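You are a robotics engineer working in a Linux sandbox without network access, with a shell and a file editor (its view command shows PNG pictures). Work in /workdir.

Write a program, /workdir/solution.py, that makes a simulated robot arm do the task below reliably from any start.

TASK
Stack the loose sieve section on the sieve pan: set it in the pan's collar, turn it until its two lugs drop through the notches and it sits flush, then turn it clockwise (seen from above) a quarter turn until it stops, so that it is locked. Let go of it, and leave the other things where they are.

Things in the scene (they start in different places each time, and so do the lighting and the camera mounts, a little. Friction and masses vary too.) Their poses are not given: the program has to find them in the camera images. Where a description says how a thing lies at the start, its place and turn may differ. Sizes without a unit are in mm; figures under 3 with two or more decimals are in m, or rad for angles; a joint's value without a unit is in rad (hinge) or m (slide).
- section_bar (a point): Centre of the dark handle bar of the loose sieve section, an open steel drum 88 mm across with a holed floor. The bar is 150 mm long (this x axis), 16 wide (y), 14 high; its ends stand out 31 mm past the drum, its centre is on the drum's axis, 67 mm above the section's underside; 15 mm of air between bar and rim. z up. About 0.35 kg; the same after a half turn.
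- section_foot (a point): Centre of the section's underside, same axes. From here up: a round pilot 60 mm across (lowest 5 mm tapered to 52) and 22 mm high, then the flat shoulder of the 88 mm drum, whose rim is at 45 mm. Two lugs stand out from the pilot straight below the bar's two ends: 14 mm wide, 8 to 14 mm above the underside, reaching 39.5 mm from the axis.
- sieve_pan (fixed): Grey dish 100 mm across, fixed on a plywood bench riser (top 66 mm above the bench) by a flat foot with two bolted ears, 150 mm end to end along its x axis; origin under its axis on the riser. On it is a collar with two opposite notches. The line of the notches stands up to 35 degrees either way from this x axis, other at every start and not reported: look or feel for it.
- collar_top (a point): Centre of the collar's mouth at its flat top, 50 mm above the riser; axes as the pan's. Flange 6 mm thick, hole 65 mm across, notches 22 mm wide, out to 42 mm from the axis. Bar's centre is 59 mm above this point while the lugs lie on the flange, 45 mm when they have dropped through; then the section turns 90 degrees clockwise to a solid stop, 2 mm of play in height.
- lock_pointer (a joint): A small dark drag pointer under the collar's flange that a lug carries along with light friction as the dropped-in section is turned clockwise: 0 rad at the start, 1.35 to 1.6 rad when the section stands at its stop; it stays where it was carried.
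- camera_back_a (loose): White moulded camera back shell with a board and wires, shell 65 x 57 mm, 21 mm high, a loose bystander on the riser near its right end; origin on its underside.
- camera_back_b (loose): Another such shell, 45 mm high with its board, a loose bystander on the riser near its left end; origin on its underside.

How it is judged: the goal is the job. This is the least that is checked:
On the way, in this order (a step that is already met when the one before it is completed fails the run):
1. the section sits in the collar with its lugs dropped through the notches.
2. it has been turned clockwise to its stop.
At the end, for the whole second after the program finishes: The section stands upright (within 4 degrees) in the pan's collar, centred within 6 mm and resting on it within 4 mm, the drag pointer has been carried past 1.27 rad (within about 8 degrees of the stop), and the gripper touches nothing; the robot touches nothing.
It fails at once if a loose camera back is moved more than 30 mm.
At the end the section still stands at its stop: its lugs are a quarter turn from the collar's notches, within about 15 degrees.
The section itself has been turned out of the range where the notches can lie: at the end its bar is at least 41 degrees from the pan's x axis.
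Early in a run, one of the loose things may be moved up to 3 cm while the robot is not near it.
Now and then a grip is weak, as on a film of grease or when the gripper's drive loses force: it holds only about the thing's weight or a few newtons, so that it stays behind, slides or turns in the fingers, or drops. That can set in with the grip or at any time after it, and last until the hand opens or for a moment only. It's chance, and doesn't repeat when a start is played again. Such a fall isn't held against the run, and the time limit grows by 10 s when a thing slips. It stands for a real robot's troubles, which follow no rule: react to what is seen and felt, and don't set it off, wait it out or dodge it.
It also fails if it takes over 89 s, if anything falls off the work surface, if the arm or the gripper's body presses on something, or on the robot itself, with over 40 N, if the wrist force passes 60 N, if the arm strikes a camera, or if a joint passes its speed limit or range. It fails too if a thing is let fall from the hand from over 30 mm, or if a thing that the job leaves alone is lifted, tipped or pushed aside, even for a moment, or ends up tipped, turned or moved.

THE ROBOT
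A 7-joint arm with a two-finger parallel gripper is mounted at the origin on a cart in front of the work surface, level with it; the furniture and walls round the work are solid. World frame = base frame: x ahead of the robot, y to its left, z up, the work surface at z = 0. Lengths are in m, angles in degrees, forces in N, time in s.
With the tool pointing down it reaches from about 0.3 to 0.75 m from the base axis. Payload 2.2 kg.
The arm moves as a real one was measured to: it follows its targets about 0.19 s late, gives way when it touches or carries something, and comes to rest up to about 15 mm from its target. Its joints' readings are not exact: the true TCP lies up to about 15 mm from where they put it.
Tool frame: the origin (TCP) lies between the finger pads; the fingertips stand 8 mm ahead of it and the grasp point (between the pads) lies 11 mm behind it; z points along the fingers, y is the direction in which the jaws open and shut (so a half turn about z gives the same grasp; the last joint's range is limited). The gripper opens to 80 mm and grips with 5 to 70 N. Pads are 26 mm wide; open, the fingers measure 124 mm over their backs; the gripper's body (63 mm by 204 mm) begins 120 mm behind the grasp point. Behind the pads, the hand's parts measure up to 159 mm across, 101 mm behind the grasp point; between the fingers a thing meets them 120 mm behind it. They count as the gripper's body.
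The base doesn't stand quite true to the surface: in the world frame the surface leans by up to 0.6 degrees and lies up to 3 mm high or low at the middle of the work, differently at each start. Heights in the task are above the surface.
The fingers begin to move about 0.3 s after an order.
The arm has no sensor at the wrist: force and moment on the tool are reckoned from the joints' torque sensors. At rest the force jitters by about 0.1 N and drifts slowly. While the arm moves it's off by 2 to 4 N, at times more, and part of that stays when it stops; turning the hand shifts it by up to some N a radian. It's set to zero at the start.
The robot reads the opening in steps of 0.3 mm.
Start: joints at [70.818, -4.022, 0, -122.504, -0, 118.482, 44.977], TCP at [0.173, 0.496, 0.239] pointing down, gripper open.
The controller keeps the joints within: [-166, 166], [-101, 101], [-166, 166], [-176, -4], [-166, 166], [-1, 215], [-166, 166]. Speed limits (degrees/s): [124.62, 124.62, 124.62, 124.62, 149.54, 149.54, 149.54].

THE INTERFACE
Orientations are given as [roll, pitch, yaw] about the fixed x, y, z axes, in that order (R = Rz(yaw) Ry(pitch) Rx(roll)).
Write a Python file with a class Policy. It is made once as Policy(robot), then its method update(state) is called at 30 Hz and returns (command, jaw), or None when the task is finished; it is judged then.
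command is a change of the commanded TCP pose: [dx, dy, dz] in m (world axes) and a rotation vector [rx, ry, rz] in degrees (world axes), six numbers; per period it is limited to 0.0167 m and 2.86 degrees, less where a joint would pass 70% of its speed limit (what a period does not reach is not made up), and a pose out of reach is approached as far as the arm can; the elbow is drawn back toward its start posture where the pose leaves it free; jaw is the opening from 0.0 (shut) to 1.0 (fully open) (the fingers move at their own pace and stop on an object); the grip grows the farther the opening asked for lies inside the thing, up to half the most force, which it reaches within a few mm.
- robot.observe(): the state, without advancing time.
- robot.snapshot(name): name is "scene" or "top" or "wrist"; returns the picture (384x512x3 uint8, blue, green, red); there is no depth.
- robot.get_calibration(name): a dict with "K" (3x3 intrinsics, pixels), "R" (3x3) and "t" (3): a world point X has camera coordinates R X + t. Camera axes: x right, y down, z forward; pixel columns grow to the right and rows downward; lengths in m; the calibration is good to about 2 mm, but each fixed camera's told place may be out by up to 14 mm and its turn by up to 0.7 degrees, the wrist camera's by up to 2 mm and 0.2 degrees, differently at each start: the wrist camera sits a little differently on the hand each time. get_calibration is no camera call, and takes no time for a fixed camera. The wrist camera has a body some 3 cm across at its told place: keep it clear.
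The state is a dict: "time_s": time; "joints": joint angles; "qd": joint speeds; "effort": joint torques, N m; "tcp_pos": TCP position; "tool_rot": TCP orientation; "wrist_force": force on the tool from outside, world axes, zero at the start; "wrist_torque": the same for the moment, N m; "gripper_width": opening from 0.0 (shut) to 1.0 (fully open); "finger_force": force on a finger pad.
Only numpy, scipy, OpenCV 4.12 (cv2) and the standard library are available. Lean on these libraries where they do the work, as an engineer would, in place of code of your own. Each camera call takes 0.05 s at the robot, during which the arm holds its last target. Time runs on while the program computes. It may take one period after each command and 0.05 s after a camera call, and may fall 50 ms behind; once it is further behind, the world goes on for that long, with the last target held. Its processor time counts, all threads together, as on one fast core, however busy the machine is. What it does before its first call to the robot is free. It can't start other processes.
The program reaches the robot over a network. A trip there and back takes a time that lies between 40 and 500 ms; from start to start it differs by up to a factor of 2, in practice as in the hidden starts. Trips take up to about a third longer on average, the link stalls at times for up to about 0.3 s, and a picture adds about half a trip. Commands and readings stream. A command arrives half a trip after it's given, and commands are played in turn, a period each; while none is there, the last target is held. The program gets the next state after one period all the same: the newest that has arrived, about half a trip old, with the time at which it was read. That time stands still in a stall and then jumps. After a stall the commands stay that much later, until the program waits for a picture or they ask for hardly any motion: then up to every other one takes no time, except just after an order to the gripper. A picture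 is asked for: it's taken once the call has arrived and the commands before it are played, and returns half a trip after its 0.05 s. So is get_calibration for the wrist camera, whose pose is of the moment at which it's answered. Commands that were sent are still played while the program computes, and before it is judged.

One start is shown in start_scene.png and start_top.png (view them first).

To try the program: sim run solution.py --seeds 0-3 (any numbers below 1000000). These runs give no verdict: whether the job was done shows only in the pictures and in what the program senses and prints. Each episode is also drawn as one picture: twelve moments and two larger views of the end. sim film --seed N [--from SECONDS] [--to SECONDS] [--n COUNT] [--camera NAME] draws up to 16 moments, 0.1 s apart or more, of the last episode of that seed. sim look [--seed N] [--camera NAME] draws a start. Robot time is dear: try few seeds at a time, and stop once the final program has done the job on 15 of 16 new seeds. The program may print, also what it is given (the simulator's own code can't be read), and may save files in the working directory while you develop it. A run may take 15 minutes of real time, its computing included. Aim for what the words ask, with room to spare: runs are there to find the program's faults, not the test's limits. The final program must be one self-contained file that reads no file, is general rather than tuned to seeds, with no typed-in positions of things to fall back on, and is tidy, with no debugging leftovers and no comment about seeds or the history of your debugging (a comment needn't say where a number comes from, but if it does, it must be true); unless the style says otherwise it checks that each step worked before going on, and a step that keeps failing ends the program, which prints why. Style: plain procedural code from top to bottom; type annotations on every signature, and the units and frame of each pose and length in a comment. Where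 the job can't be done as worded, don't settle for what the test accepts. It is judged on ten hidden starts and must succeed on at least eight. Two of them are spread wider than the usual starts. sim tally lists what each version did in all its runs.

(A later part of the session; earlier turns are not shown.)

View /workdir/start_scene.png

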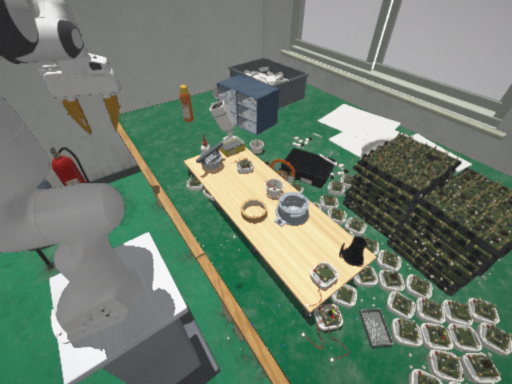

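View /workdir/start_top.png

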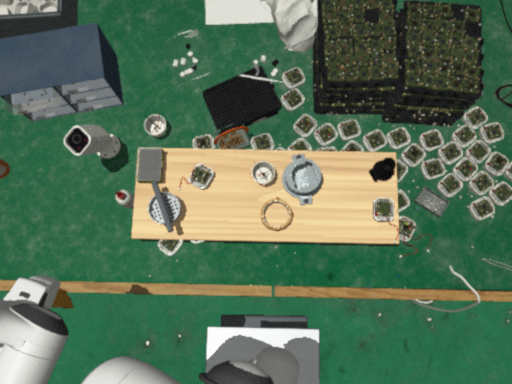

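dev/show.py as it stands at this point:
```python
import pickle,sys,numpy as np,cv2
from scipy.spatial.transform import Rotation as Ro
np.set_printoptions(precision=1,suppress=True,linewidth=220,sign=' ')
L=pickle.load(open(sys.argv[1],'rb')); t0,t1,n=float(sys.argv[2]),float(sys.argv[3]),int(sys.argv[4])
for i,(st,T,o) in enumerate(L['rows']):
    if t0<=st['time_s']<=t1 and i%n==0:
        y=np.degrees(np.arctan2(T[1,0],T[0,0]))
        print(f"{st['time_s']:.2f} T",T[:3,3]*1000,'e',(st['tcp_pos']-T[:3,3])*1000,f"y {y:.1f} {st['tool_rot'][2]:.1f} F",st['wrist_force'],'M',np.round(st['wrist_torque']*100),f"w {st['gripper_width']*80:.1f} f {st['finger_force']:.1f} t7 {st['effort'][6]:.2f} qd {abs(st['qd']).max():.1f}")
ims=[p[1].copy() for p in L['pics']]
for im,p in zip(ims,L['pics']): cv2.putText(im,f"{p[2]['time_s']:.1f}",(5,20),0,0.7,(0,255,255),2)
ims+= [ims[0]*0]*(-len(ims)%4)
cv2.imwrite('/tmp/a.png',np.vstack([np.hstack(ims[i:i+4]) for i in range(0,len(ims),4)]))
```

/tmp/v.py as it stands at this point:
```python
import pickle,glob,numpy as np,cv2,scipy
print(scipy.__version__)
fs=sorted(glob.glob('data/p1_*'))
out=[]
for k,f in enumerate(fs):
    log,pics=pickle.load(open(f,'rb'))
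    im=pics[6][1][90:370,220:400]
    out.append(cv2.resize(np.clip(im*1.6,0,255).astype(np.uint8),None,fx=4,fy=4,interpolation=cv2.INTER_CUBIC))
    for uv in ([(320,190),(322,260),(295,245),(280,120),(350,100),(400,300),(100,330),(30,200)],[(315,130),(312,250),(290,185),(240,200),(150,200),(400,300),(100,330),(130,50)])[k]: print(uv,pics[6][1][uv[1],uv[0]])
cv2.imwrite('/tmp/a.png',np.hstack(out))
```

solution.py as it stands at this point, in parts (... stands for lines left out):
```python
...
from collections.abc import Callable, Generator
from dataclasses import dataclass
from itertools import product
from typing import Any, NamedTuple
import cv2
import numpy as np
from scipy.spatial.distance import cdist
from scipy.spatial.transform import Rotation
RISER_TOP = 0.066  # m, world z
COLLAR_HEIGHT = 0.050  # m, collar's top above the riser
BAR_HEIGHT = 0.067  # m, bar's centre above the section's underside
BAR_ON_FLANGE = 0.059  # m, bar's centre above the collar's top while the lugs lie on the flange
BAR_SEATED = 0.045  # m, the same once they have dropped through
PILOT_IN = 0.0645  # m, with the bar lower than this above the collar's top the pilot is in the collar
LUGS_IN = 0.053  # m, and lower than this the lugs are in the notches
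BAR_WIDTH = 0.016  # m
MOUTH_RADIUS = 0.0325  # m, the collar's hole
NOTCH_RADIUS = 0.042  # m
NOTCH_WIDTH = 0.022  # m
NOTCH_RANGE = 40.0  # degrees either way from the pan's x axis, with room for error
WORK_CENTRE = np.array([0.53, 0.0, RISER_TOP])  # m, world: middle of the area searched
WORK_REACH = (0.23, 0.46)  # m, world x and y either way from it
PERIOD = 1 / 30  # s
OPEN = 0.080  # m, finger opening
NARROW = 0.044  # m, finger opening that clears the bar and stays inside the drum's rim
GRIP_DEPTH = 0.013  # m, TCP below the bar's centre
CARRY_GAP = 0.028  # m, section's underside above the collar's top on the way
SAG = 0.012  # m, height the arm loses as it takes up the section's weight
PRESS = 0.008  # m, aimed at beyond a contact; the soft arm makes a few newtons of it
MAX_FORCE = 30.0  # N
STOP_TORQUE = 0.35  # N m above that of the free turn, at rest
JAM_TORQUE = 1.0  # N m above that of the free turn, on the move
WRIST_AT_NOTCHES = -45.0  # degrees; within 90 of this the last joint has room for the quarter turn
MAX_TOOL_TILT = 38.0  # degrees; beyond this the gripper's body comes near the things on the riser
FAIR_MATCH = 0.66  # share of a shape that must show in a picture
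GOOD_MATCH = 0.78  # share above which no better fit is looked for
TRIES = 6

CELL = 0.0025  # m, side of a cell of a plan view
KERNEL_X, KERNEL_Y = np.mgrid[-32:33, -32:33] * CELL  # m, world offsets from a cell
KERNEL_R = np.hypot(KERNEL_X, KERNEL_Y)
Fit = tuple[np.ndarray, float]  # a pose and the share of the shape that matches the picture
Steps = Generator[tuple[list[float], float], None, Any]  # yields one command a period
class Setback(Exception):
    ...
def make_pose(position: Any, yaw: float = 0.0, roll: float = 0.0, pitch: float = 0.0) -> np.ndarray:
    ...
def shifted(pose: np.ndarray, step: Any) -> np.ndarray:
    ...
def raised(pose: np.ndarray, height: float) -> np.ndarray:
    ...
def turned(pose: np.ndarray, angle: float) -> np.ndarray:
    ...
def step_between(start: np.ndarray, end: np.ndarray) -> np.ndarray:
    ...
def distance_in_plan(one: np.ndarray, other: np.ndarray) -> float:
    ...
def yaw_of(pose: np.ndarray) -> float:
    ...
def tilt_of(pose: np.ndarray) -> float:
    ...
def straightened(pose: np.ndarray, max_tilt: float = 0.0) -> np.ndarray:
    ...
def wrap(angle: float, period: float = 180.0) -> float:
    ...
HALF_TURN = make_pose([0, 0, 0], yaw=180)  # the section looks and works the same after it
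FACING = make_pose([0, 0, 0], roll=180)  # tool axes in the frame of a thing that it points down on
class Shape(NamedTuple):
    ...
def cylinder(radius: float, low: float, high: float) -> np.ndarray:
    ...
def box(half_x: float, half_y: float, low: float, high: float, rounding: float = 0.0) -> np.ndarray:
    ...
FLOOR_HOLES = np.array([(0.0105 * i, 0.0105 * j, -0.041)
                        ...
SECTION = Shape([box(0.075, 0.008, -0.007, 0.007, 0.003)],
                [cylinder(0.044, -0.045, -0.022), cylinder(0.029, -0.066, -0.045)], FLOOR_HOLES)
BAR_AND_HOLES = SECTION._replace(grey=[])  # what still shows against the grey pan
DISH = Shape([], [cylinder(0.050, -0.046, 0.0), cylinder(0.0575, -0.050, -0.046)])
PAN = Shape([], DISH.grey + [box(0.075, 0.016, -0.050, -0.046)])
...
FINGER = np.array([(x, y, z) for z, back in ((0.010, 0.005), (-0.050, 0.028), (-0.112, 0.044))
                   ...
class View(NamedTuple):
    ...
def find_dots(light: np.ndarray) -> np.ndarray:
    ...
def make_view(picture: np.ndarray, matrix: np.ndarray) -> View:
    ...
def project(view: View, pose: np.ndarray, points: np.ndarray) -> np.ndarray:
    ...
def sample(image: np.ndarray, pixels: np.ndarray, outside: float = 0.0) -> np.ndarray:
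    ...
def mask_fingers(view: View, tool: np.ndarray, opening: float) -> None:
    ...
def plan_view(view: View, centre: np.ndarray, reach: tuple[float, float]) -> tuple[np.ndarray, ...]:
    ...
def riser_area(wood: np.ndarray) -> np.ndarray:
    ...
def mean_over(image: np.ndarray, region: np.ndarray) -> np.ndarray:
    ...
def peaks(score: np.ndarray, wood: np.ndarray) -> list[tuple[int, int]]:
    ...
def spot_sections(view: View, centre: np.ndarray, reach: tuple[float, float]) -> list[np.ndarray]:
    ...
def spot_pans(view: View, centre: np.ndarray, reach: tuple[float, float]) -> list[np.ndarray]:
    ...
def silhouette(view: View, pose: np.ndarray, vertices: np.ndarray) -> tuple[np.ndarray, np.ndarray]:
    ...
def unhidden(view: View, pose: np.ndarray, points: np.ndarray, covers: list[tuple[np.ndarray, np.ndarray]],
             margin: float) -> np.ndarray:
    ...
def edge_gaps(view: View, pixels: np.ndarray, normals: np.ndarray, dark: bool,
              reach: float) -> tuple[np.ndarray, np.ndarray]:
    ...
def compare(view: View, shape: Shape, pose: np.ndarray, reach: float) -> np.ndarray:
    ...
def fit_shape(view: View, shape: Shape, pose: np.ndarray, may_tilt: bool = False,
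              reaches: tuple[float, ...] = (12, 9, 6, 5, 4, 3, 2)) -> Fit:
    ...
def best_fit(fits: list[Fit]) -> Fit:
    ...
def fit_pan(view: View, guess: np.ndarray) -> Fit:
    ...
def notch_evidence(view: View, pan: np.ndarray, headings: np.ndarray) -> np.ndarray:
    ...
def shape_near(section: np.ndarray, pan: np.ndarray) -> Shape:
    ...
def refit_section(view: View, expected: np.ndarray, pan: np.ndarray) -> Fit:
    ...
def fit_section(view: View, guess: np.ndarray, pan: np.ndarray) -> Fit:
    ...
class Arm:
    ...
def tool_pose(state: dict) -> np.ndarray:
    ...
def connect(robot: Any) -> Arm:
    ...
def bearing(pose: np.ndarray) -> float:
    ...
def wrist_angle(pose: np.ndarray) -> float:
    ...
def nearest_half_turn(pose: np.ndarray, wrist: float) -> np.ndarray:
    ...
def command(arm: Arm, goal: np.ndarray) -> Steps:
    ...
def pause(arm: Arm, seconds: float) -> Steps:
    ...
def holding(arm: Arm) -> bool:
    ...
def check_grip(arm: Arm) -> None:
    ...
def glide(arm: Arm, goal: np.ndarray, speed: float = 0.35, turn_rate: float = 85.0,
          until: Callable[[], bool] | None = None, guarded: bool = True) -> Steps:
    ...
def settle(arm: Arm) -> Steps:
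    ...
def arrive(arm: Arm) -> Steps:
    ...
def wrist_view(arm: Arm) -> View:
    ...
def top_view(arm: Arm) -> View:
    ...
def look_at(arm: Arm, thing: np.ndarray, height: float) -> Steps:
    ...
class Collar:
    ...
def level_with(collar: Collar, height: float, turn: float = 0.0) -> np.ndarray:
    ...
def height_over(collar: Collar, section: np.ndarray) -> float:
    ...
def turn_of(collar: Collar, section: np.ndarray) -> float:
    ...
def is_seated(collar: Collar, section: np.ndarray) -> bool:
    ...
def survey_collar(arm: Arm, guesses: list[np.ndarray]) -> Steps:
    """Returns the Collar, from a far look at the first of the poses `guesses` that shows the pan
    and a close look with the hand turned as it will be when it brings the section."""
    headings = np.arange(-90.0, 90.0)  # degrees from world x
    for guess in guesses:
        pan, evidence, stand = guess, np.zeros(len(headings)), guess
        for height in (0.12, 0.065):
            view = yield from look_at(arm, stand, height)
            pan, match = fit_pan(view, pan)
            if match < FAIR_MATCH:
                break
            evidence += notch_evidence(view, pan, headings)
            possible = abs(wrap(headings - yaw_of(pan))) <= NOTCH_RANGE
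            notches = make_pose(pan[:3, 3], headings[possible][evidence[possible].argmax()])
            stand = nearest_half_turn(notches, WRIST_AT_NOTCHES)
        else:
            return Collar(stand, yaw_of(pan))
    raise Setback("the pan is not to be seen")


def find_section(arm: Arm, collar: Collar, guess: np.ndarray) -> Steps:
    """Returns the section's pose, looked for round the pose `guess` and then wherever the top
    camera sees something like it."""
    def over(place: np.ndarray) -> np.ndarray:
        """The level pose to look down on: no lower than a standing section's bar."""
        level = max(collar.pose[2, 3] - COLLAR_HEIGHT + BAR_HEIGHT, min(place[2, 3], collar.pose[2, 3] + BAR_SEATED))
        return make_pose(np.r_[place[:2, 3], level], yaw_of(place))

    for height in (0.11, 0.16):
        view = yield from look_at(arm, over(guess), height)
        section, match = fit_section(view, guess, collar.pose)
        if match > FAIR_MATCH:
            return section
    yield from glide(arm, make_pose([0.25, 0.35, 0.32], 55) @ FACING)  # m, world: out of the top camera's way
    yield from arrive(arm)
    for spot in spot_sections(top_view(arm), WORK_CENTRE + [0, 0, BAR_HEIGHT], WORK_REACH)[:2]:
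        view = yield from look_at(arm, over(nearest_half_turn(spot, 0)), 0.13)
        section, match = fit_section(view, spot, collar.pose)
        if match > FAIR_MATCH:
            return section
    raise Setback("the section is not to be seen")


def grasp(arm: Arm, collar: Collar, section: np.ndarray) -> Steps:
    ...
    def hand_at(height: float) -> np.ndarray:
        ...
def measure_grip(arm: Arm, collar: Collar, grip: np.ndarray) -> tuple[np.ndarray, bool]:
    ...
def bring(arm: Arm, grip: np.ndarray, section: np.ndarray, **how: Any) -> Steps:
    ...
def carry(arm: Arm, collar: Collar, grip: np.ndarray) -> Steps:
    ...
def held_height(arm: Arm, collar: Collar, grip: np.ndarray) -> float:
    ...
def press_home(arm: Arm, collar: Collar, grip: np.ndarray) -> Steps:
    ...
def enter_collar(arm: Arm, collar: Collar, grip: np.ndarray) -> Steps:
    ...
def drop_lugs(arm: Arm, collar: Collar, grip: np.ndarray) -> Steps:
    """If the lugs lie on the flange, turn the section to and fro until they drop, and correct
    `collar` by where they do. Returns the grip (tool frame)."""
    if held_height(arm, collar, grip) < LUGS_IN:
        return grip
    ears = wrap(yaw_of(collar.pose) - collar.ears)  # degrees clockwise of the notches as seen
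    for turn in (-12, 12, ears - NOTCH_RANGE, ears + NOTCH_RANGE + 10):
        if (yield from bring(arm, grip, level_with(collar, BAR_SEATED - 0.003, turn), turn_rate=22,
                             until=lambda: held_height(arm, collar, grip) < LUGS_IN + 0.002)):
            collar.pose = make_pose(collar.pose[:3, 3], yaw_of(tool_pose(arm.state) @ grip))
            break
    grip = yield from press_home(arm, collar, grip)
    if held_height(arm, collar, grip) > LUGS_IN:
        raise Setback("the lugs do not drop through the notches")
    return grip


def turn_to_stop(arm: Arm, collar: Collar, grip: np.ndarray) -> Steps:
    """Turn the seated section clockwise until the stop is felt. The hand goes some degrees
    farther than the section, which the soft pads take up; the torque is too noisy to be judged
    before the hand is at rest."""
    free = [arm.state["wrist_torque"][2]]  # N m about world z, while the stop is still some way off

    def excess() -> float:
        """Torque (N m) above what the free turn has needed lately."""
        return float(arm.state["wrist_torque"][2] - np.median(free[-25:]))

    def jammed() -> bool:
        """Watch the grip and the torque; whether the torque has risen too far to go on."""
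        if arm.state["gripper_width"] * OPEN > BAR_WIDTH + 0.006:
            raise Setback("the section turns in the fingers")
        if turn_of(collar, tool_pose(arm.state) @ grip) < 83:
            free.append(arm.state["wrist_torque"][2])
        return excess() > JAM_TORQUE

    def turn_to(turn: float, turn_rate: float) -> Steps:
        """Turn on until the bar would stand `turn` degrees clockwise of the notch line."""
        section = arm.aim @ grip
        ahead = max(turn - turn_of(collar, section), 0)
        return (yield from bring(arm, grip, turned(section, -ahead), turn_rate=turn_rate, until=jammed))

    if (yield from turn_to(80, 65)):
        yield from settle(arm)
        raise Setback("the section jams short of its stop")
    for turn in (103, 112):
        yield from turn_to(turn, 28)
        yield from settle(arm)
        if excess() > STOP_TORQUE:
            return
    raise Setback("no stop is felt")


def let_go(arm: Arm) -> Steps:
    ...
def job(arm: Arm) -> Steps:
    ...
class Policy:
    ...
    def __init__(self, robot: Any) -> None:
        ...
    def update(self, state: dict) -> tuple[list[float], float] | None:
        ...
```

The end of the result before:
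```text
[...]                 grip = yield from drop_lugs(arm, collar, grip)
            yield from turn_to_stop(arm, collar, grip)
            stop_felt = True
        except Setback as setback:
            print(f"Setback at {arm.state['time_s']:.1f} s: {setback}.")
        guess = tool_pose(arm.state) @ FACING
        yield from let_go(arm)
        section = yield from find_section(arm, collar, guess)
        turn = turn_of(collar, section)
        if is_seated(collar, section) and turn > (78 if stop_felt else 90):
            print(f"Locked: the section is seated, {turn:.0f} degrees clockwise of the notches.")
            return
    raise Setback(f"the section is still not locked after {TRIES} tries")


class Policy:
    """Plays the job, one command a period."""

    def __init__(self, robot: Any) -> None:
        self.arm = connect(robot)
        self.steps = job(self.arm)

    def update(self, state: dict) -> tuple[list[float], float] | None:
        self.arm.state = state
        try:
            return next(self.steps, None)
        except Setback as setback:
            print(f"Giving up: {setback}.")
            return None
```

```bash
cd /workdir; python3 - <<'E'
s=open('solution.py').read()
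def rep(a,b):
    global s
    assert s.count(a)==1,a
    s=s.replace(a,b)
rep("MAX_TOOL_TILT =","WRIST_LIMIT = 160.0  # degrees either way, just inside the last joint's range\nMAX_TOOL_TILT =")
rep("ahead = max(turn - turn_of(collar, section), 0)","ahead = max(min(turn - turn_of(collar, section), WRIST_LIMIT - wrist_angle(section)), 0)")
rep('''    for turn in (-12, 12, ears - NOTCH_RANGE, ears + NOTCH_RANGE + 10):
''','''    wrist = wrist_angle(collar.pose)
    sweeps = (-12, 12, ears - NOTCH_RANGE, ears + NOTCH_RANGE + 10)
    for turn in np.clip(sweeps, -WRIST_LIMIT - wrist, WRIST_LIMIT - wrist):
''')
rep('''        """The level pose to look down on: no lower than a standing section's bar."""
        level = max(collar.pose[2, 3] - COLLAR_HEIGHT + BAR_HEIGHT, min(place[2, 3], collar.pose[2, 3] + BAR_SEATED))
        return make_pose(np.r_[place[:2, 3], level], yaw_of(place))''','''        """The level pose to look down on, with the bar between standing and seated height."""
        height = np.clip(height_over(collar, place), BAR_HEIGHT - COLLAR_HEIGHT, BAR_SEATED)
        return make_pose(np.r_[place[:2, 3], collar.pose[2, 3] + height], yaw_of(place))''')
rep("    for height in (0.11, 0.16):","    for height in (0.11, 0.16):  # m, TCP above the bar")
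rep("        for height in (0.12, 0.065):","        for height in (0.12, 0.065):  # m, TCP above the collar's top")
open('solution.py','w').write(s)
E
sim run solution.py --seeds 1000-1007 | grep -v drawn;  sim run solution.py --seeds 1008-1015 | grep -v drawn
```

```text
seed 1000: ran (34.04 s, 2.23 s of it while the program computed)
  peaks (forces smoothed over 0.04 s; joint_speed as a share of its limit): {'wrist_N': 12.56, 'joint_speed': 0.58}
  printed:
    Locked: the section is seated, 89 degrees clockwise of the notches.
seed 1001: ran (30.67 s, 1.33 s of it while the program computed)
  peaks (forces smoothed over 0.04 s; joint_speed as a share of its limit): {'wrist_N': 6.45, 'joint_speed': 0.51}
  printed:
    Locked: the section is seated, 92 degrees clockwise of the notches.
seed 1002: ran (31.78 s, 1.97 s of it while the program computed)
  peaks (forces smoothed over 0.04 s; joint_speed as a share of its limit): {'wrist_N': 11.73, 'joint_speed': 0.57}
  printed:
    Locked: the section is seated, 89 degrees clockwise of the notches.
seed 1003: ran (30.67 s, 1.76 s of it while the program computed)
  peaks (forces smoothed over 0.04 s; joint_speed as a share of its limit): {'wrist_N': 12.45, 'joint_speed': 0.43}
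  printed:
    Locked: the section is seated, 90 degrees clockwise of the notches.
seed 1004: ran (31.88 s, 1.14 s of it while the program computed)
  peaks (forces smoothed over 0.04 s; joint_speed as a share of its limit): {'wrist_N': 7.66, 'joint_speed': 0.59}
  printed:
    Locked: the section is seated, 93 degrees clockwise of the notches.
seed 1005: ran (31.12 s, 1.31 s of it while the program computed)
  peaks (forces smoothed over 0.04 s; joint_speed as a share of its limit): {'wrist_N': 11.76, 'joint_speed': 0.44}
  printed:
    Locked: the section is seated, 89 degrees clockwise of the notches.
seed 1006: ran (31.12 s, 0.61 s of it while the program computed)
  peaks (forces smoothed over 0.04 s; joint_speed as a share of its limit): {'wrist_N': 10.85, 'joint_speed': 0.6}
  printed:
    Locked: the section is seated, 92 degrees clockwise of the notches.
seed 1007: ran (30.94 s, 0.59 s of it while the program computed)
  peaks (forces smoothed over 0.04 s; joint_speed as a share of its limit): {'wrist_N': 12.23, 'joint_speed': 0.43}
  printed:
    Locked: the section is seated, 88 degrees clockwise of the notches.
8 run
seed 1008: ran (32.65 s, 2.23 s of it while the program computed)
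  peaks (forces smoothed over 0.04 s; joint_speed as a share of its limit): {'wrist_N': 10.5, 'joint_speed': 0.65}
  printed:
    Locked: the section is seated, 93 degrees clockwise of the notches.
seed 1009: ran (35.64 s, 1.21 s of it while the program computed)
  peaks (forces smoothed over 0.04 s; joint_speed as a share of its limit): {'wrist_N': 11.37, 'joint_speed': 0.57}
  printed:
    Locked: the section is seated, 86 degrees clockwise of the notches.
seed 1010: ran (31.42 s, 1.2 s of it while the program computed)
  peaks (forces smoothed over 0.04 s; joint_speed as a share of its limit): {'wrist_N': 12.09, 'joint_speed': 0.7}
  printed:
    Locked: the section is seated, 86 degrees clockwise of the notches.
seed 1011: ran (46.72 s, 2.09 s of it while the program computed)
  peaks (forces smoothed over 0.04 s; joint_speed as a share of its limit): {'wrist_N': 10.06, 'joint_speed': 0.7}
  printed:
    Setback at 29.7 s: the section jams short of its stop.
    Locked: the section is seated, 86 degrees clockwise of the notches.
seed 1012: ran (32.47 s, 0.64 s of it while the program computed)
  peaks (forces smoothed over 0.04 s; joint_speed as a share of its limit): {'wrist_N': 11.4, 'joint_speed': 0.57}
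  printed:
    Locked: the section is seated, 91 degrees clockwise of the notches.
seed 1013: ran (29.7 s, 1.18 s of it while the program computed)
  peaks (forces smoothed over 0.04 s; joint_speed as a share of its limit): {'wrist_N': 7.34, 'joint_speed': 0.54}
  printed:
    Locked: the section is seated, 94 degrees clockwise of the notches.
seed 1014: ran (28.67 s, 0.52 s of it while the program computed)
  peaks (forces smoothed over 0.04 s; joint_speed as a share of its limit): {'wrist_N': 10.87, 'joint_speed': 0.43}
  printed:
    Locked: the section is seated, 92 degrees clockwise of the notches.
seed 1015: ran (31.81 s, 1.74 s of it while the program computed)
  peaks (forces smoothed over 0.04 s; joint_speed as a share of its limit): {'wrist_N': 11.28, 'joint_speed': 0.44}
  printed:
    Locked: the section is seated, 94 degrees clockwise of the notches.
8 run
```

```bash
cd /workdir; python3 - <<'E'
import cv2,glob,numpy as np
o=[]
for s in range(1000,1016):
    a=cv2.imread(sorted(glob.glob(f'pics/film_*_{s}.png'))[-1])[675:,:600]
    a=cv2.resize(a,(480,360),interpolation=cv2.INTER_AREA); cv2.putText(a,str(s),(380,25),0,.8,(0,0,255),2); o.append(a[:290])
cv2.imwrite('/tmp/a.png',np.vstack([np.hstack(o[i:i+4]) for i in range(0,16,4)]))
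E
sim film --seed 1011 --from 25 --to 32.5 --n 16 --camera wrist
```

View /tmp/a.png

```text
picture: /workdir/pics/part_0_1011.png
```

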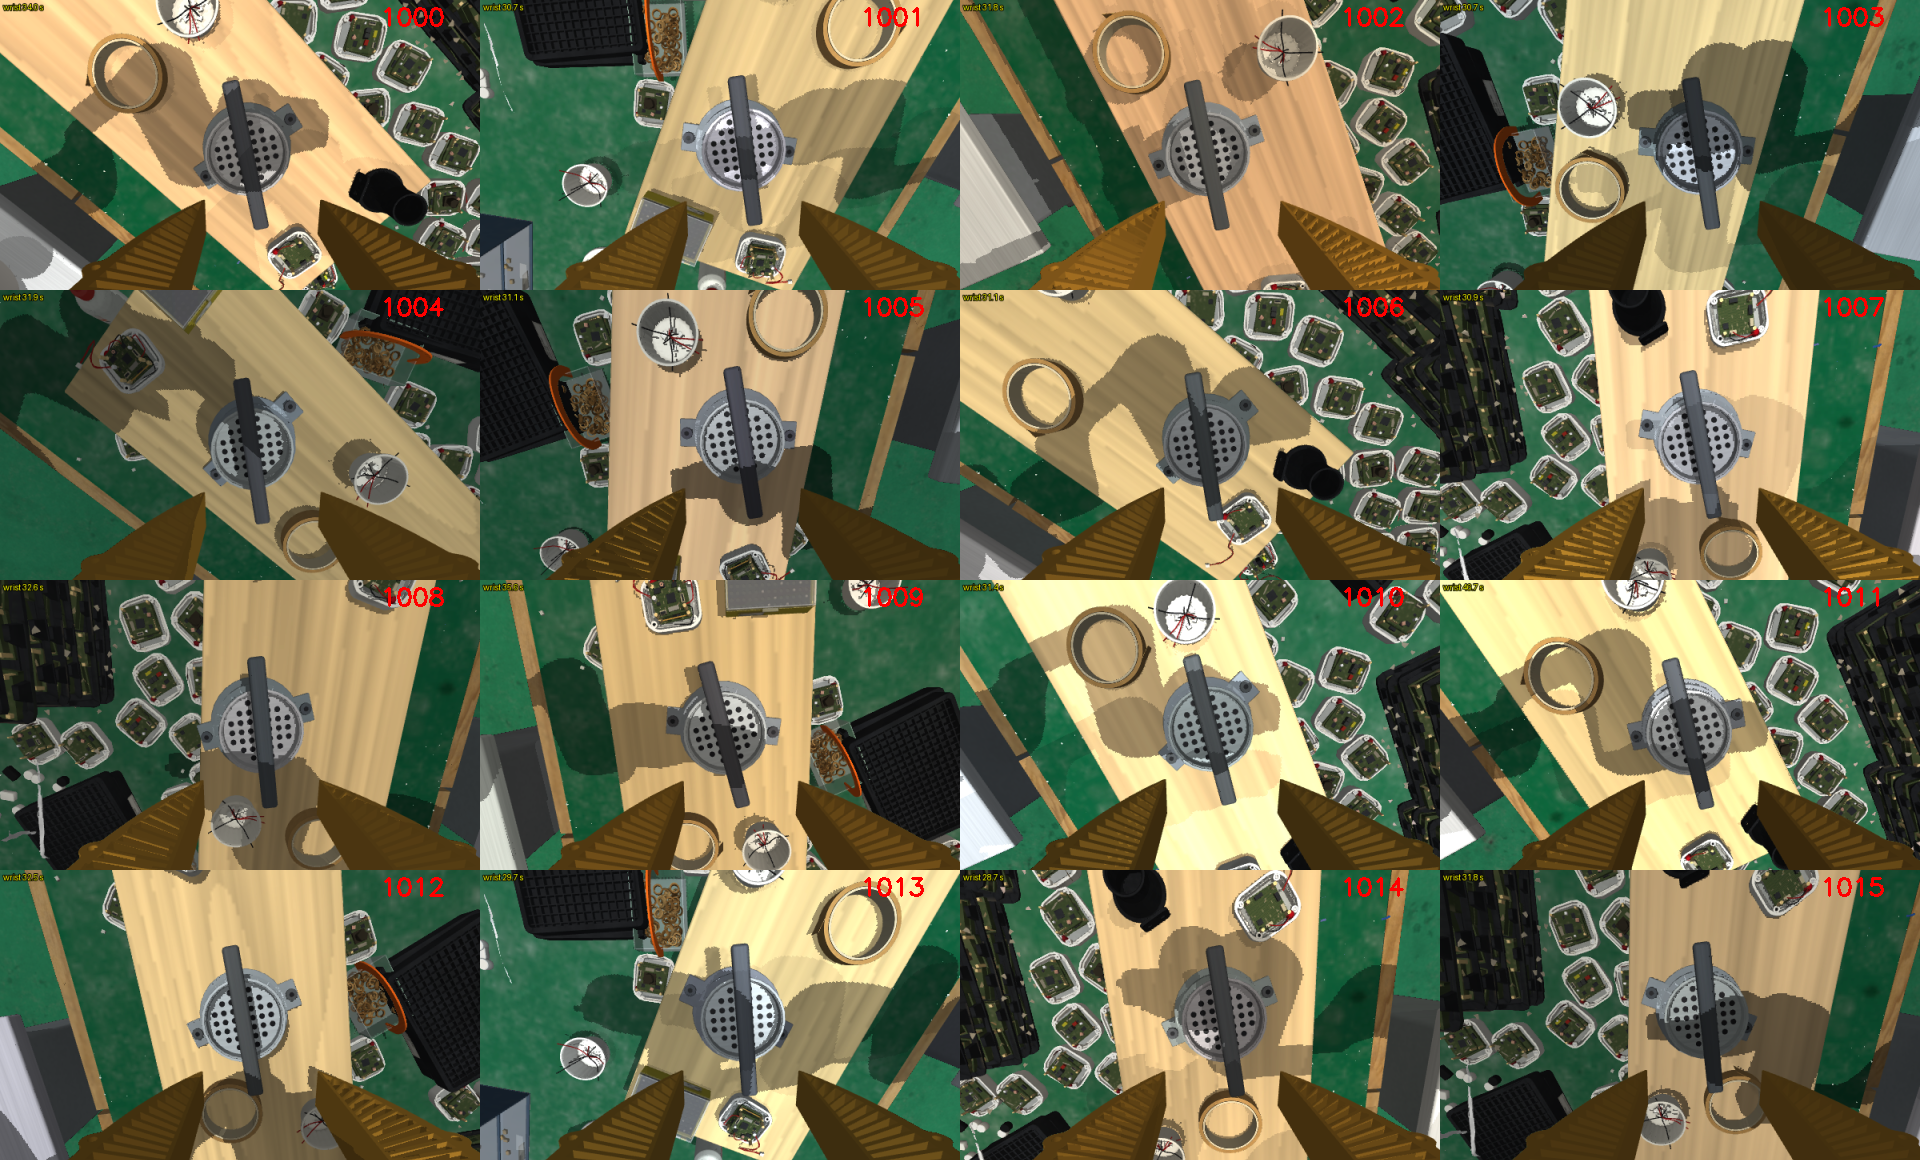

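View /workdir/pics/part_0_1011.png

```bash
cd /workdir; sim film --seed 1010 --from 24.6 --to 29.1 --n 16 --camera wrist; cp $(ls -t pics/part_*_1010.png | head -1) /tmp/b.png; sim tally | tail -20
```

View /tmp/b.png

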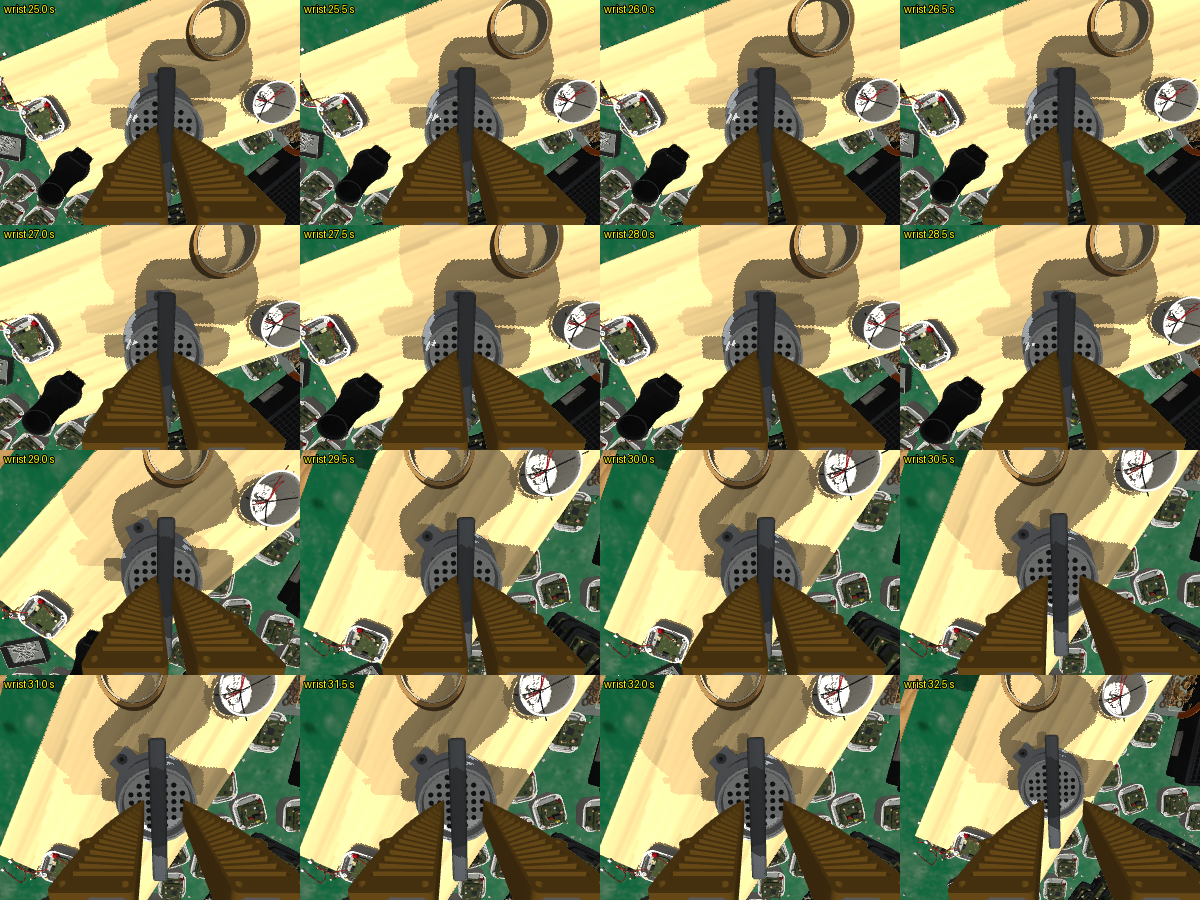

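```text
picture: /workdir/pics/part_1_1010.png
version 1, dev/p0.py: 2 runs, on seeds 0-1; peak wrist force 0 N, highest fall 0 mm, largest shift of a thing to be left alone 0 mm
version 2, dev/p1.py: 2 runs, on seeds 0-1; peak wrist force 1 N, highest fall 0 mm, largest shift of a thing to be left alone 0 mm
version 3, dev/p2.py: 3 runs, on seeds 0-2; peak wrist force 11 N, highest fall 0 mm, largest shift of a thing to be left alone 0 mm
version 4, dev/logged.py: 4 runs, on seeds 3-6; peak wrist force 10 N, highest fall 0 mm, largest shift of a thing to be left alone 0 mm
version 5, dev/logged.py: 8 runs, on seeds 7-14; peak wrist force 13 N, highest fall 0 mm, largest shift of a thing to be left alone 0 mm
version 6, dev/dropped.py: 6 runs, on seeds 15-20; peak wrist force 10 N, highest fall 39 mm, largest shift of a thing to be left alone 0 mm
version 7, dev/logged.py: 3 runs, on seeds 15,100,135; peak wrist force 11 N, highest fall 0 mm, largest shift of a thing to be left alone 0 mm
version 8, dev/feel_a.py: 2 runs, on seeds 21-22; peak wrist force 9 N, highest fall 0 mm, largest shift of a thing to be left alone 0 mm
version 9, dev/feel_b.py: 3 runs, on seeds 23-25; peak wrist force 17 N, highest fall 0 mm, largest shift of a thing to be left alone 0 mm
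version 10, dev/feel_b.py: 2 runs, on seeds 23-24; peak wrist force 16 N, highest fall 0 mm, largest shift of a thing to be left alone 0 mm
version 11, dev/dropped.py: 6 runs, on seeds 26-31; peak wrist force 14 N, highest fall 36 mm, largest shift of a thing to be left alone 0 mm
version 12, solution.py as it stands: 16 runs, on seeds 1000-1015; peak wrist force 13 N, highest fall 0 mm, largest shift of a thing to be left alone 0 mm
```

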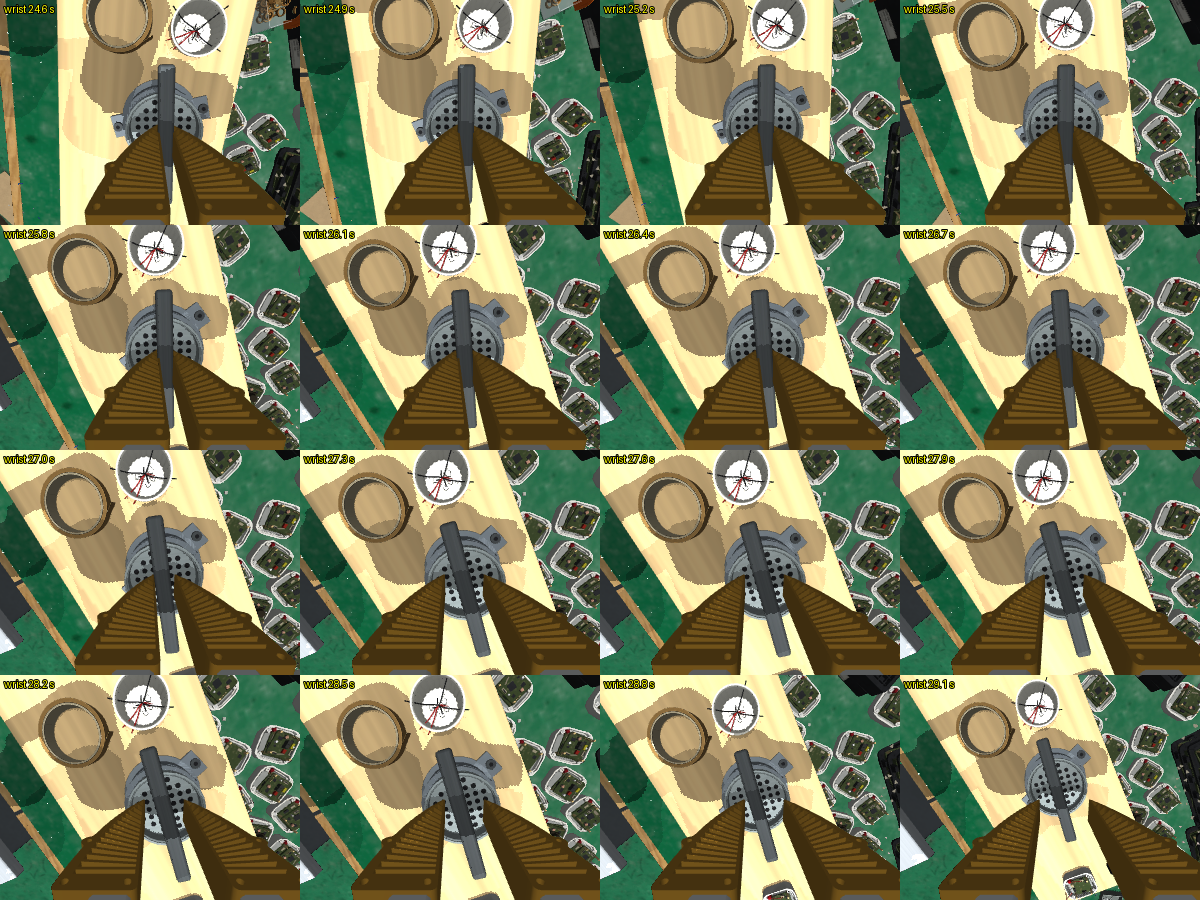

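```bash
cd /workdir; cp solution.py dev/v12.py; python3 - <<'E'
s=open('solution.py').read()
def rep(a,b):
    global s
    assert s.count(a)==1,a
    s=s.replace(a,b)
rep('''    free = [arm.state["wrist_torque"][2]]  # N m about world z, while the stop is still some way off
''','''    free = [arm.state["wrist_torque"][2]]  # N m about world z, while the stop is still some way off
    excesses = []  # N m, one for each period of the turn
''')
rep("        return excess() > JAM_TORQUE\n","        excesses.append(excess())\n        return min(excesses[-6:]) > JAM_TORQUE\n")
rep('''        if excess() > STOP_TORQUE:
            return
''','''        if excess() > STOP_TORQUE:
            yield from ease_off(arm, excess())
            return
''')
rep('''def turn_to_stop(''','''def ease_off(arm: Arm, torque: float) -> Steps:
    """Take back the push and most of the `torque` (N m) with which the hand holds the section
    against its stop, so that it does not spring back when the fingers open."""
    back = np.clip((torque - STOP_TORQUE / 2) / TWIST_STIFFNESS, 0, 9)  # degrees
    relaxed = turned(arm.aim, back)
    relaxed[:3, 3] = arm.state["tcp_pos"]
    yield from glide(arm, relaxed, speed=0.03, turn_rate=25)
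    yield from pause(arm, 0.2)


def turn_to_stop(''')
rep("WRIST_AT_NOTCHES =","TWIST_STIFFNESS = 0.08  # N m per degree that the hand is aimed past the stop, about\nWRIST_AT_NOTCHES =")
open('solution.py','w').write(s)
E
cat solution.py dev/wrap.py > dev/logged.py; sim run dev/logged.py --seeds 1007-1011 | grep -e seed -e stop -e Lock -e Setb -e data/ | grep -v drawn
```

```text
seed 1007: ran (32.25 s, 1.14 s of it while the program computed)
    26.8 stop [-2.2  1.1 47.2] [ -1.3  -1.  -99.6] Mz 2.52 q7 117.52
    Locked: the section is seated, 90 degrees clockwise of the notches.
    data/r_2686503495.pkl
seed 1008: ran (31.74 s, 0.53 s of it while the program computed)
    26.4 stop [-1.5  3.5 50.2] [ -0.5  -1.2 -98.7] Mz 0.43 q7 118.41
    Locked: the section is seated, 93 degrees clockwise of the notches.
    data/r_2686909100.pkl
seed 1009: ran (45.36 s, 1.4 s of it while the program computed)
    Setback at 28.9 s: the section jams short of its stop.
    40.2 stop [ 8.  -0.5 47.6] [ -0.2  -0.1 -96.9] Mz 0.25 q7 -31.05
    Locked: the section is seated, 94 degrees clockwise of the notches.
    data/r_2700117919.pkl
seed 1010: ran (32.11 s, 1.14 s of it while the program computed)
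    27.1 stop [ 3.7 -1.2 48.4] [  0.    1.4 -96.1] Mz 0.14 q7 -33.24
    Locked: the section is seated, 93 degrees clockwise of the notches.
    data/r_2693592157.pkl
seed 1011: ran (36.45 s, 0.47 s of it while the program computed)
    30.9 stop [ 3.  -1.8 47. ] [  0.8   1.3 -97.1] Mz 0.39 q7 -35.38
    Locked: the section is seated, 91 degrees clockwise of the notches.
    data/r_2720284561.pkl
```

```bash
cd /workdir; python3 dev/show.py data/r_2700117919.pkl 25.8 29.2 3 | cut -c1-170; python3 dev/show.py data/r_2686503495.pkl 22.2 28.5 7 | cut -c1-170
```

```text
25.89 T [ 557.4  162.1  153.7] e [  1.7   0.   18.1] y -171.0 -170.9 F [-0.   4.3 -3. ] M [-31.  -6. -71.] w 13.5 f 35.0 t7 -1.10 qd 4.0
25.99 T [ 557.5  162.1  150.6] e [  1.5   0.2  17.4] y -171.0 -170.9 F [-1.7  5.2 -1.6] M [-21.  18. -69.] w 13.5 f 35.0 t7 -1.07 qd 4.0
26.09 T [ 557.6  162.1  148.1] e [  1.4   0.5  15.8] y -171.0 -170.9 F [-3.8  4.2 -1.3] M [-12.  18. -33.] w 13.5 f 35.0 t7 -0.70 qd 4.1
26.19 T [ 557.7  162.1  146.5] e [  1.2   0.6  13.3] y -171.0 -170.9 F [-2.2  4.5 -1.8] M [-17.  27. -59.] w 13.5 f 35.0 t7 -0.96 qd 4.2
26.29 T [ 557.7  162.1  145.9] e [  0.7   1.3  12. ] y -171.0 -170.8 F [-3.1  4.9  2.2] M [-70.  61. -88.] w 13.5 f 35.0 t7 -1.15 qd 2.3
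26.39 T [ 557.7  162.1  145.9] e [  0.7   1.2  12. ] y -171.0 -170.8 F [-4.5  5.2  3.5] M [-54.  97. -83.] w 13.5 f 35.0 t7 -1.16 qd 1.6
26.49 T [ 557.7  162.1  145.9] e [  0.7   1.2  12. ] y -171.0 -170.8 F [-4.2  5.   3.6] M [-56.  94. -85.] w 13.5 f 35.0 t7 -1.15 qd 1.6
26.59 T [ 557.7  162.1  145.9] e [  0.7   1.3  11.9] y -171.0 -170.8 F [-4.6  5.   3.9] M [-56.  96. -84.] w 13.5 f 35.0 t7 -1.14 qd 1.5
26.69 T [ 557.7  162.1  145.9] e [  0.7   1.3  11.9] y -171.0 -170.8 F [-4.1  4.8  4.2] M [-51. 104. -87.] w 13.5 f 35.0 t7 -1.18 qd 1.5
26.79 T [ 557.7  162.1  145.9] e [  0.6   1.3  11.9] y -171.0 -170.7 F [-4.6  4.9  4.1] M [-48. 101. -80.] w 13.5 f 35.0 t7 -1.12 qd 1.4
26.89 T [ 557.7  162.1  145.9] e [  0.6   1.3  11.9] y -171.0 -170.7 F [-4.5  5.4  4.1] M [-53. 103. -90.] w 13.5 f 35.0 t7 -1.22 qd 1.4
26.99 T [ 557.7  162.1  145.9] e [  0.6   1.3  11.9] y -171.6 -170.7 F [-5.   5.5  4.2] M [-56. 100. -86.] w 13.5 f 35.0 t7 -1.18 qd 1.2
27.09 T [ 557.7  162.1  145.9] e [  0.6   1.3  11.9] y -173.6 -170.7 F [-4.6  5.6  4.5] M [-56. 106. -94.] w 13.5 f 35.0 t7 -1.25 qd 1.2
27.19 T [ 557.7  162.1  145.9] e [  0.6   1.3  11.8] y -176.7 -170.7 F [-4.8  5.8  4.9] M [-55. 110. -99.] w 13.5 f 35.0 t7 -1.31 qd 1.2
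27.29 T [ 557.8  162.1  145.9] e [  0.6   1.3  11.8] y 179.3 -170.7 F [-4.9  5.9  5.2] M [-37. 118. -92.] w 13.5 f 35.0 t7 -0.90 qd 1.4
27.39 T [ 557.8  162.1  145.9] e [  0.6   1.3  11.8] y 174.4 -170.8 F [-5.3  6.5  6.7] M [  2. 147. -85.] w 13.5 f 35.0 t7 -0.31 qd 5.8
27.49 T [ 557.8  162.1  145.9] e [  0.6   1.7  11.8] y 168.9 -172.1 F [-4.8  7.1  3.7] M [-16.  91. -74.] w 13.5 f 35.0 t7 -0.24 qd 19.2
27.59 T [ 557.8  162.1  145.9] e [  0.6   1.9  11.8] y 163.0 -174.6 F [-3.1  5.   4.7] M [-19. 103. -73.] w 13.5 f 35.0 t7 -0.22 qd 31.9
27.69 T [ 557.9  162.1  145.9] e [  0.8   1.3  11.8] y 156.6 -178.3 F [-4.5  6.8  5.3] M [ 23. 104. -61.] w 13.5 f 35.0 t7 -0.08 qd 41.4
27.79 T [ 557.9  162.1  145.9] e [  0.9   1.1  11.7] y 150.1 177.5 F [-5.7  4.3  5.9] M [-56. 170.  -9.] w 13.8 f 35.4 t7 0.38 qd 42.9
27.89 T [ 557.9  162.1  145.9] e [  0.8   0.8  11.7] y 143.6 173.0 F [-8.2  3.4  7.6] M [-71. 219.  51.] w 14.6 f 36.8 t7 1.00 qd 47.6
27.99 T [ 557.9  162.1  145.9] e [  0.7   0.3  11.7] y 137.2 167.9 F [-5.5  2.8  6.4] M [-82. 188.  55.] w 15.5 f 38.7 t7 1.04 qd 53.7
28.09 T [ 557.9  162.1  145.9] e [ 0.2 -0.7 11.5] y 135.1 162.0 F [-3.5  4.2 -2. ] M [-44.  99. -46.] w 13.8 f 34.0 t7 0.22 qd 73.0
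28.19 T [ 557.9  162.1  145.9] e [  0.3   0.8  11. ] y 135.1 154.6 F [-1.8  4.9  4.5] M [-27.  62. -37.] w 13.5 f 35.0 t7 0.05 qd 72.7
28.29 T [ 557.9  162.1  145.9] e [  0.3   1.1  11. ] y 135.1 147.7 F [-5.2  5.3  8.1] M [  1. 186. -33.] w 13.8 f 35.0 t7 0.12 qd 65.7
28.39 T [ 557.9  162.1  145.9] e [-0.2  1.1 11. ] y 135.1 142.2 F [-6.2  3.   6.6] M [-50. 208. -14.] w 13.8 f 35.0 t7 0.07 qd 38.7
28.49 T [ 557.9  162.1  145.9] e [-0.5  1.1 11.1] y 135.1 139.6 F [-4.3  3.2  6.7] M [-70. 172. -30.] w 13.5 f 35.0 t7 0.06 qd 16.9
28.59 T [ 557.9  162.1  145.9] e [-0.1 -0.  11.1] y 135.1 138.4 F [-2.4  4.1  2.4] M [25. 68. -5.] w 13.5 f 35.0 t7 0.31 qd 7.7
28.69 T [ 557.9  162.1  145.9] e [-0.1 -0.  11.1] y 135.1 137.8 F [-2.5  4.9  1.6] M [ 1. 57. -1.] w 13.5 f 35.0 t7 0.40 qd 3.6
28.79 T [ 557.9  162.1  145.9] e [-0.1 -0.  11.1] y 135.1 137.6 F [-2.9  5.7  1.1] M [-2. 54. 10.] w 13.5 f 35.0 t7 0.49 qd 1.5
28.89 T [ 557.9  162.1  145.9] e [-0.1 -0.  11.1] y 135.1 137.5 F [-3.1  5.5  1.6] M [  4.  53.  13.] w 13.5 f 35.0 t7 0.56 qd 0.6
28.99 T [ 557.9  162.1  145.9] e [-0.1 -0.  11.1] y 135.1 137.4 F [-3.1  5.4  2. ] M [ 18.  52.  13.] w 13.5 f 35.0 t7 0.54 qd 0.3
29.09 T [ 557.9  162.1  145.9] e [-0.1 -0.  11.1] y 135.1 137.4 F [-3.1  5.2  2.7] M [ 26.  53.  13.] w 13.5 f 35.0 t7 0.58 qd 0.1
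29.19 T [ 557.9  162.1  145.9] e [-0.1 -0.  11.1] y 135.1 137.4 F [-3.   5.1  2.1] M [ 20.  52.  11.] w 13.5 f 35.0 t7 0.53 qd 0.1
22.34 T [ 543.6 -200.   147. ] e [ 1.7  1.   9.1] y 6.6 7.3 F [-4.2  6.1  5.3] M [  63.  106.   69.] w 13.5 f 35.0 t7 0.31 qd 1.1
22.57 T [ 543.5 -200.1  147. ] e [ 1.9  1.2  9.1] y 0.3 7.3 F [-4.2  6.3  5.9] M [  64.  108.   69.] w 13.5 f 35.0 t7 0.36 qd 1.0
22.80 T [ 543.2 -200.5  147. ] e [ 2.3  1.4  9.2] y -10.9 6.8 F [-3.7  6.4  4.6] M [  75.  105.   65.] w 13.5 f 35.0 t7 1.14 qd 11.4
23.03 T [ 542.8 -200.9  147. ] e [ 3.5  2.4  9.3] y -25.1 0.6 F [-3.2  6.5  5. ] M [ 127.   66.   72.] w 13.5 f 35.0 t7 1.20 qd 38.9
23.27 T [ 542.5 -201.4  147. ] e [ 3.9  3.3  9. ] y -40.3 -10.6 F [-2.4  7.2  6.2] M [ 102.   81.   75.] w 13.5 f 35.0 t7 1.19 qd 55.9
23.50 T [ 542.1 -201.8  147. ] e [ 4.3  3.   8.9] y -54.5 -24.8 F [-4.   6.   5.8] M [  69.  108.  109.] w 13.5 f 35.0 t7 1.51 qd 64.5
23.73 T [ 541.8 -202.1  147. ] e [ 3.7  2.4  8.9] y -65.7 -39.9 F [-1.5  5.6  3.6] M [  53.   89.  100.] w 13.5 f 35.0 t7 1.42 qd 64.0
23.97 T [ 541.7 -202.3  147. ] e [ 3.8  2.5  9.1] y -72.0 -53.8 F [-2.9  6.6  7. ] M [  54.  105.  160.] w 13.5 f 35.0 t7 1.95 qd 53.8
24.07 T [ 541.6 -202.4  147. ] e [ 3.4  2.3  9.2] y -73.4 -58.8 F [-4.2  7.2  6.8] M [  66.  168.  169.] w 13.5 f 35.0 t7 2.03 qd 46.8
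24.44 T [ 541.5 -202.4  147. ] e [ 3.2  1.8  9.3] y -77.6 -69.4 F [ 0.1  6.   5.6] M [  33.   75.  185.] w 13.5 f 35.0 t7 2.17 qd 6.3
24.67 T [ 541.2 -202.3  147. ] e [ 3.4  1.7  9.3] y -83.7 -70.8 F [ 0.4  6.5  7.6] M [  35.   61.  192.] w 13.5 f 35.0 t7 2.30 qd 5.4
24.90 T [ 540.9 -202.3  147. ] e [ 3.7  1.7  9.4] y -90.0 -72.6 F [-1.3  7.4  7.7] M [  59.  102.  201.] w 13.5 f 35.0 t7 2.43 qd 12.7
25.14 T [ 540.8 -202.3  147. ] e [ 3.7  1.7  9.5] y -94.5 -77.0 F [-1.3  6.2  7.7] M [  62.  135.  180.] w 13.5 f 35.0 t7 2.21 qd 23.6
25.38 T [ 540.7 -202.3  147. ] e [ 2.2  1.1  9.9] y -95.7 -82.4 F [-4.2  6.2  8.1] M [  51.  203.  221.] w 13.8 f 35.2 t7 2.60 qd 25.8
25.60 T [ 540.7 -202.3  147. ] e [-0.8  1.  10.2] y -95.7 -87.9 F [-2.8  5.7  8.6] M [  34.  217.  264.] w 13.8 f 35.4 t7 2.99 qd 22.6
25.83 T [ 540.7 -202.3  147. ] e [-2.4  0.8 10.2] y -95.7 -91.7 F [-4.6  5.7  7.6] M [  51.  237.  252.] w 14.1 f 36.0 t7 2.85 qd 9.4
26.07 T [ 540.6 -202.3  147.5] e [-2.4  0.6  9.7] y -95.3 -92.5 F [-4.1  6.5  7.5] M [  59.  237.  284.] w 14.4 f 36.2 t7 3.18 qd 1.1
26.30 T [ 539.2 -202.   153.1] e [-1.   0.2  4.1] y -90.4 -92.6 F [-4.4  6.3  7.3] M [  62.  244.  270.] w 14.4 f 36.3 t7 3.06 qd 0.5
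26.53 T [ 538.2 -201.7  157.2] e [ 0.  0.  0.] y -86.7 -92.6 F [-3.8  5.3  7.5] M [  46.  240.  263.] w 14.4 f 36.3 t7 3.00 qd 0.5
26.77 T [ 538.2 -201.7  157.2] e [ 0.   0.   0.1] y -86.7 -92.3 F [-3.6  4.7  5.9] M [  32.  223.  252.] w 14.1 f 36.1 t7 2.03 qd 3.6
27.00 T [ 538.2 -201.7  157.2] e [ 0.   0.   0.2] y -86.7 -89.3 F [-1.4  3.6  1.2] M [  25.  155.  175.] w 13.8 f 34.9 t7 1.34 qd 14.8
27.23 T [ 538.2 -201.7  157.2] e [ 0.3  0.2  0.2] y -86.7 -87.4 F [ 2.8  3.2 -2. ] M [-13.  36. 174.] w 13.5 f 35.0 t7 1.32 qd 2.2
27.47 T [ 538.2 -201.7  157.2] e [ 0.5  0.3  0.2] y -86.7 -87.2 F [ 2.7  2.  -2.7] M [-10.  51. 152.] w 13.5 f 35.0 t7 1.09 qd 0.9
27.71 T [ 538.2 -201.7  157.2] e [ 4.2  1.3  1.2] y -86.7 -87.0 F [ 3.5  3.7 -1. ] M [  37.    8.  132.] w 27.6 f 0.0 t7 1.08 qd 2.9
27.93 T [ 538.2 -201.7  157.2] e [ 6.9  3.1  2.3] y -86.7 -86.7 F [ 3.8  4.5  0.6] M [ 13. -33. 147.] w 43.4 f 0.0 t7 1.24 qd 0.7
28.17 T [ 538.2 -201.7  157.2] e [ 6.9  2.7  2.3] y -86.7 -86.8 F [ 3.9  4.3  0.6] M [ 13. -29. 151.] w 43.9 f 0.0 t7 1.27 qd 0.8
28.40 T [ 538.2 -201.7  157.2] e [ 6.9  2.7  2.3] y -86.7 -86.8 F [ 3.6  5.1  1.6] M [  3. -50. 166.] w 43.9 f 0.0 t7 1.39 qd 0.6
```

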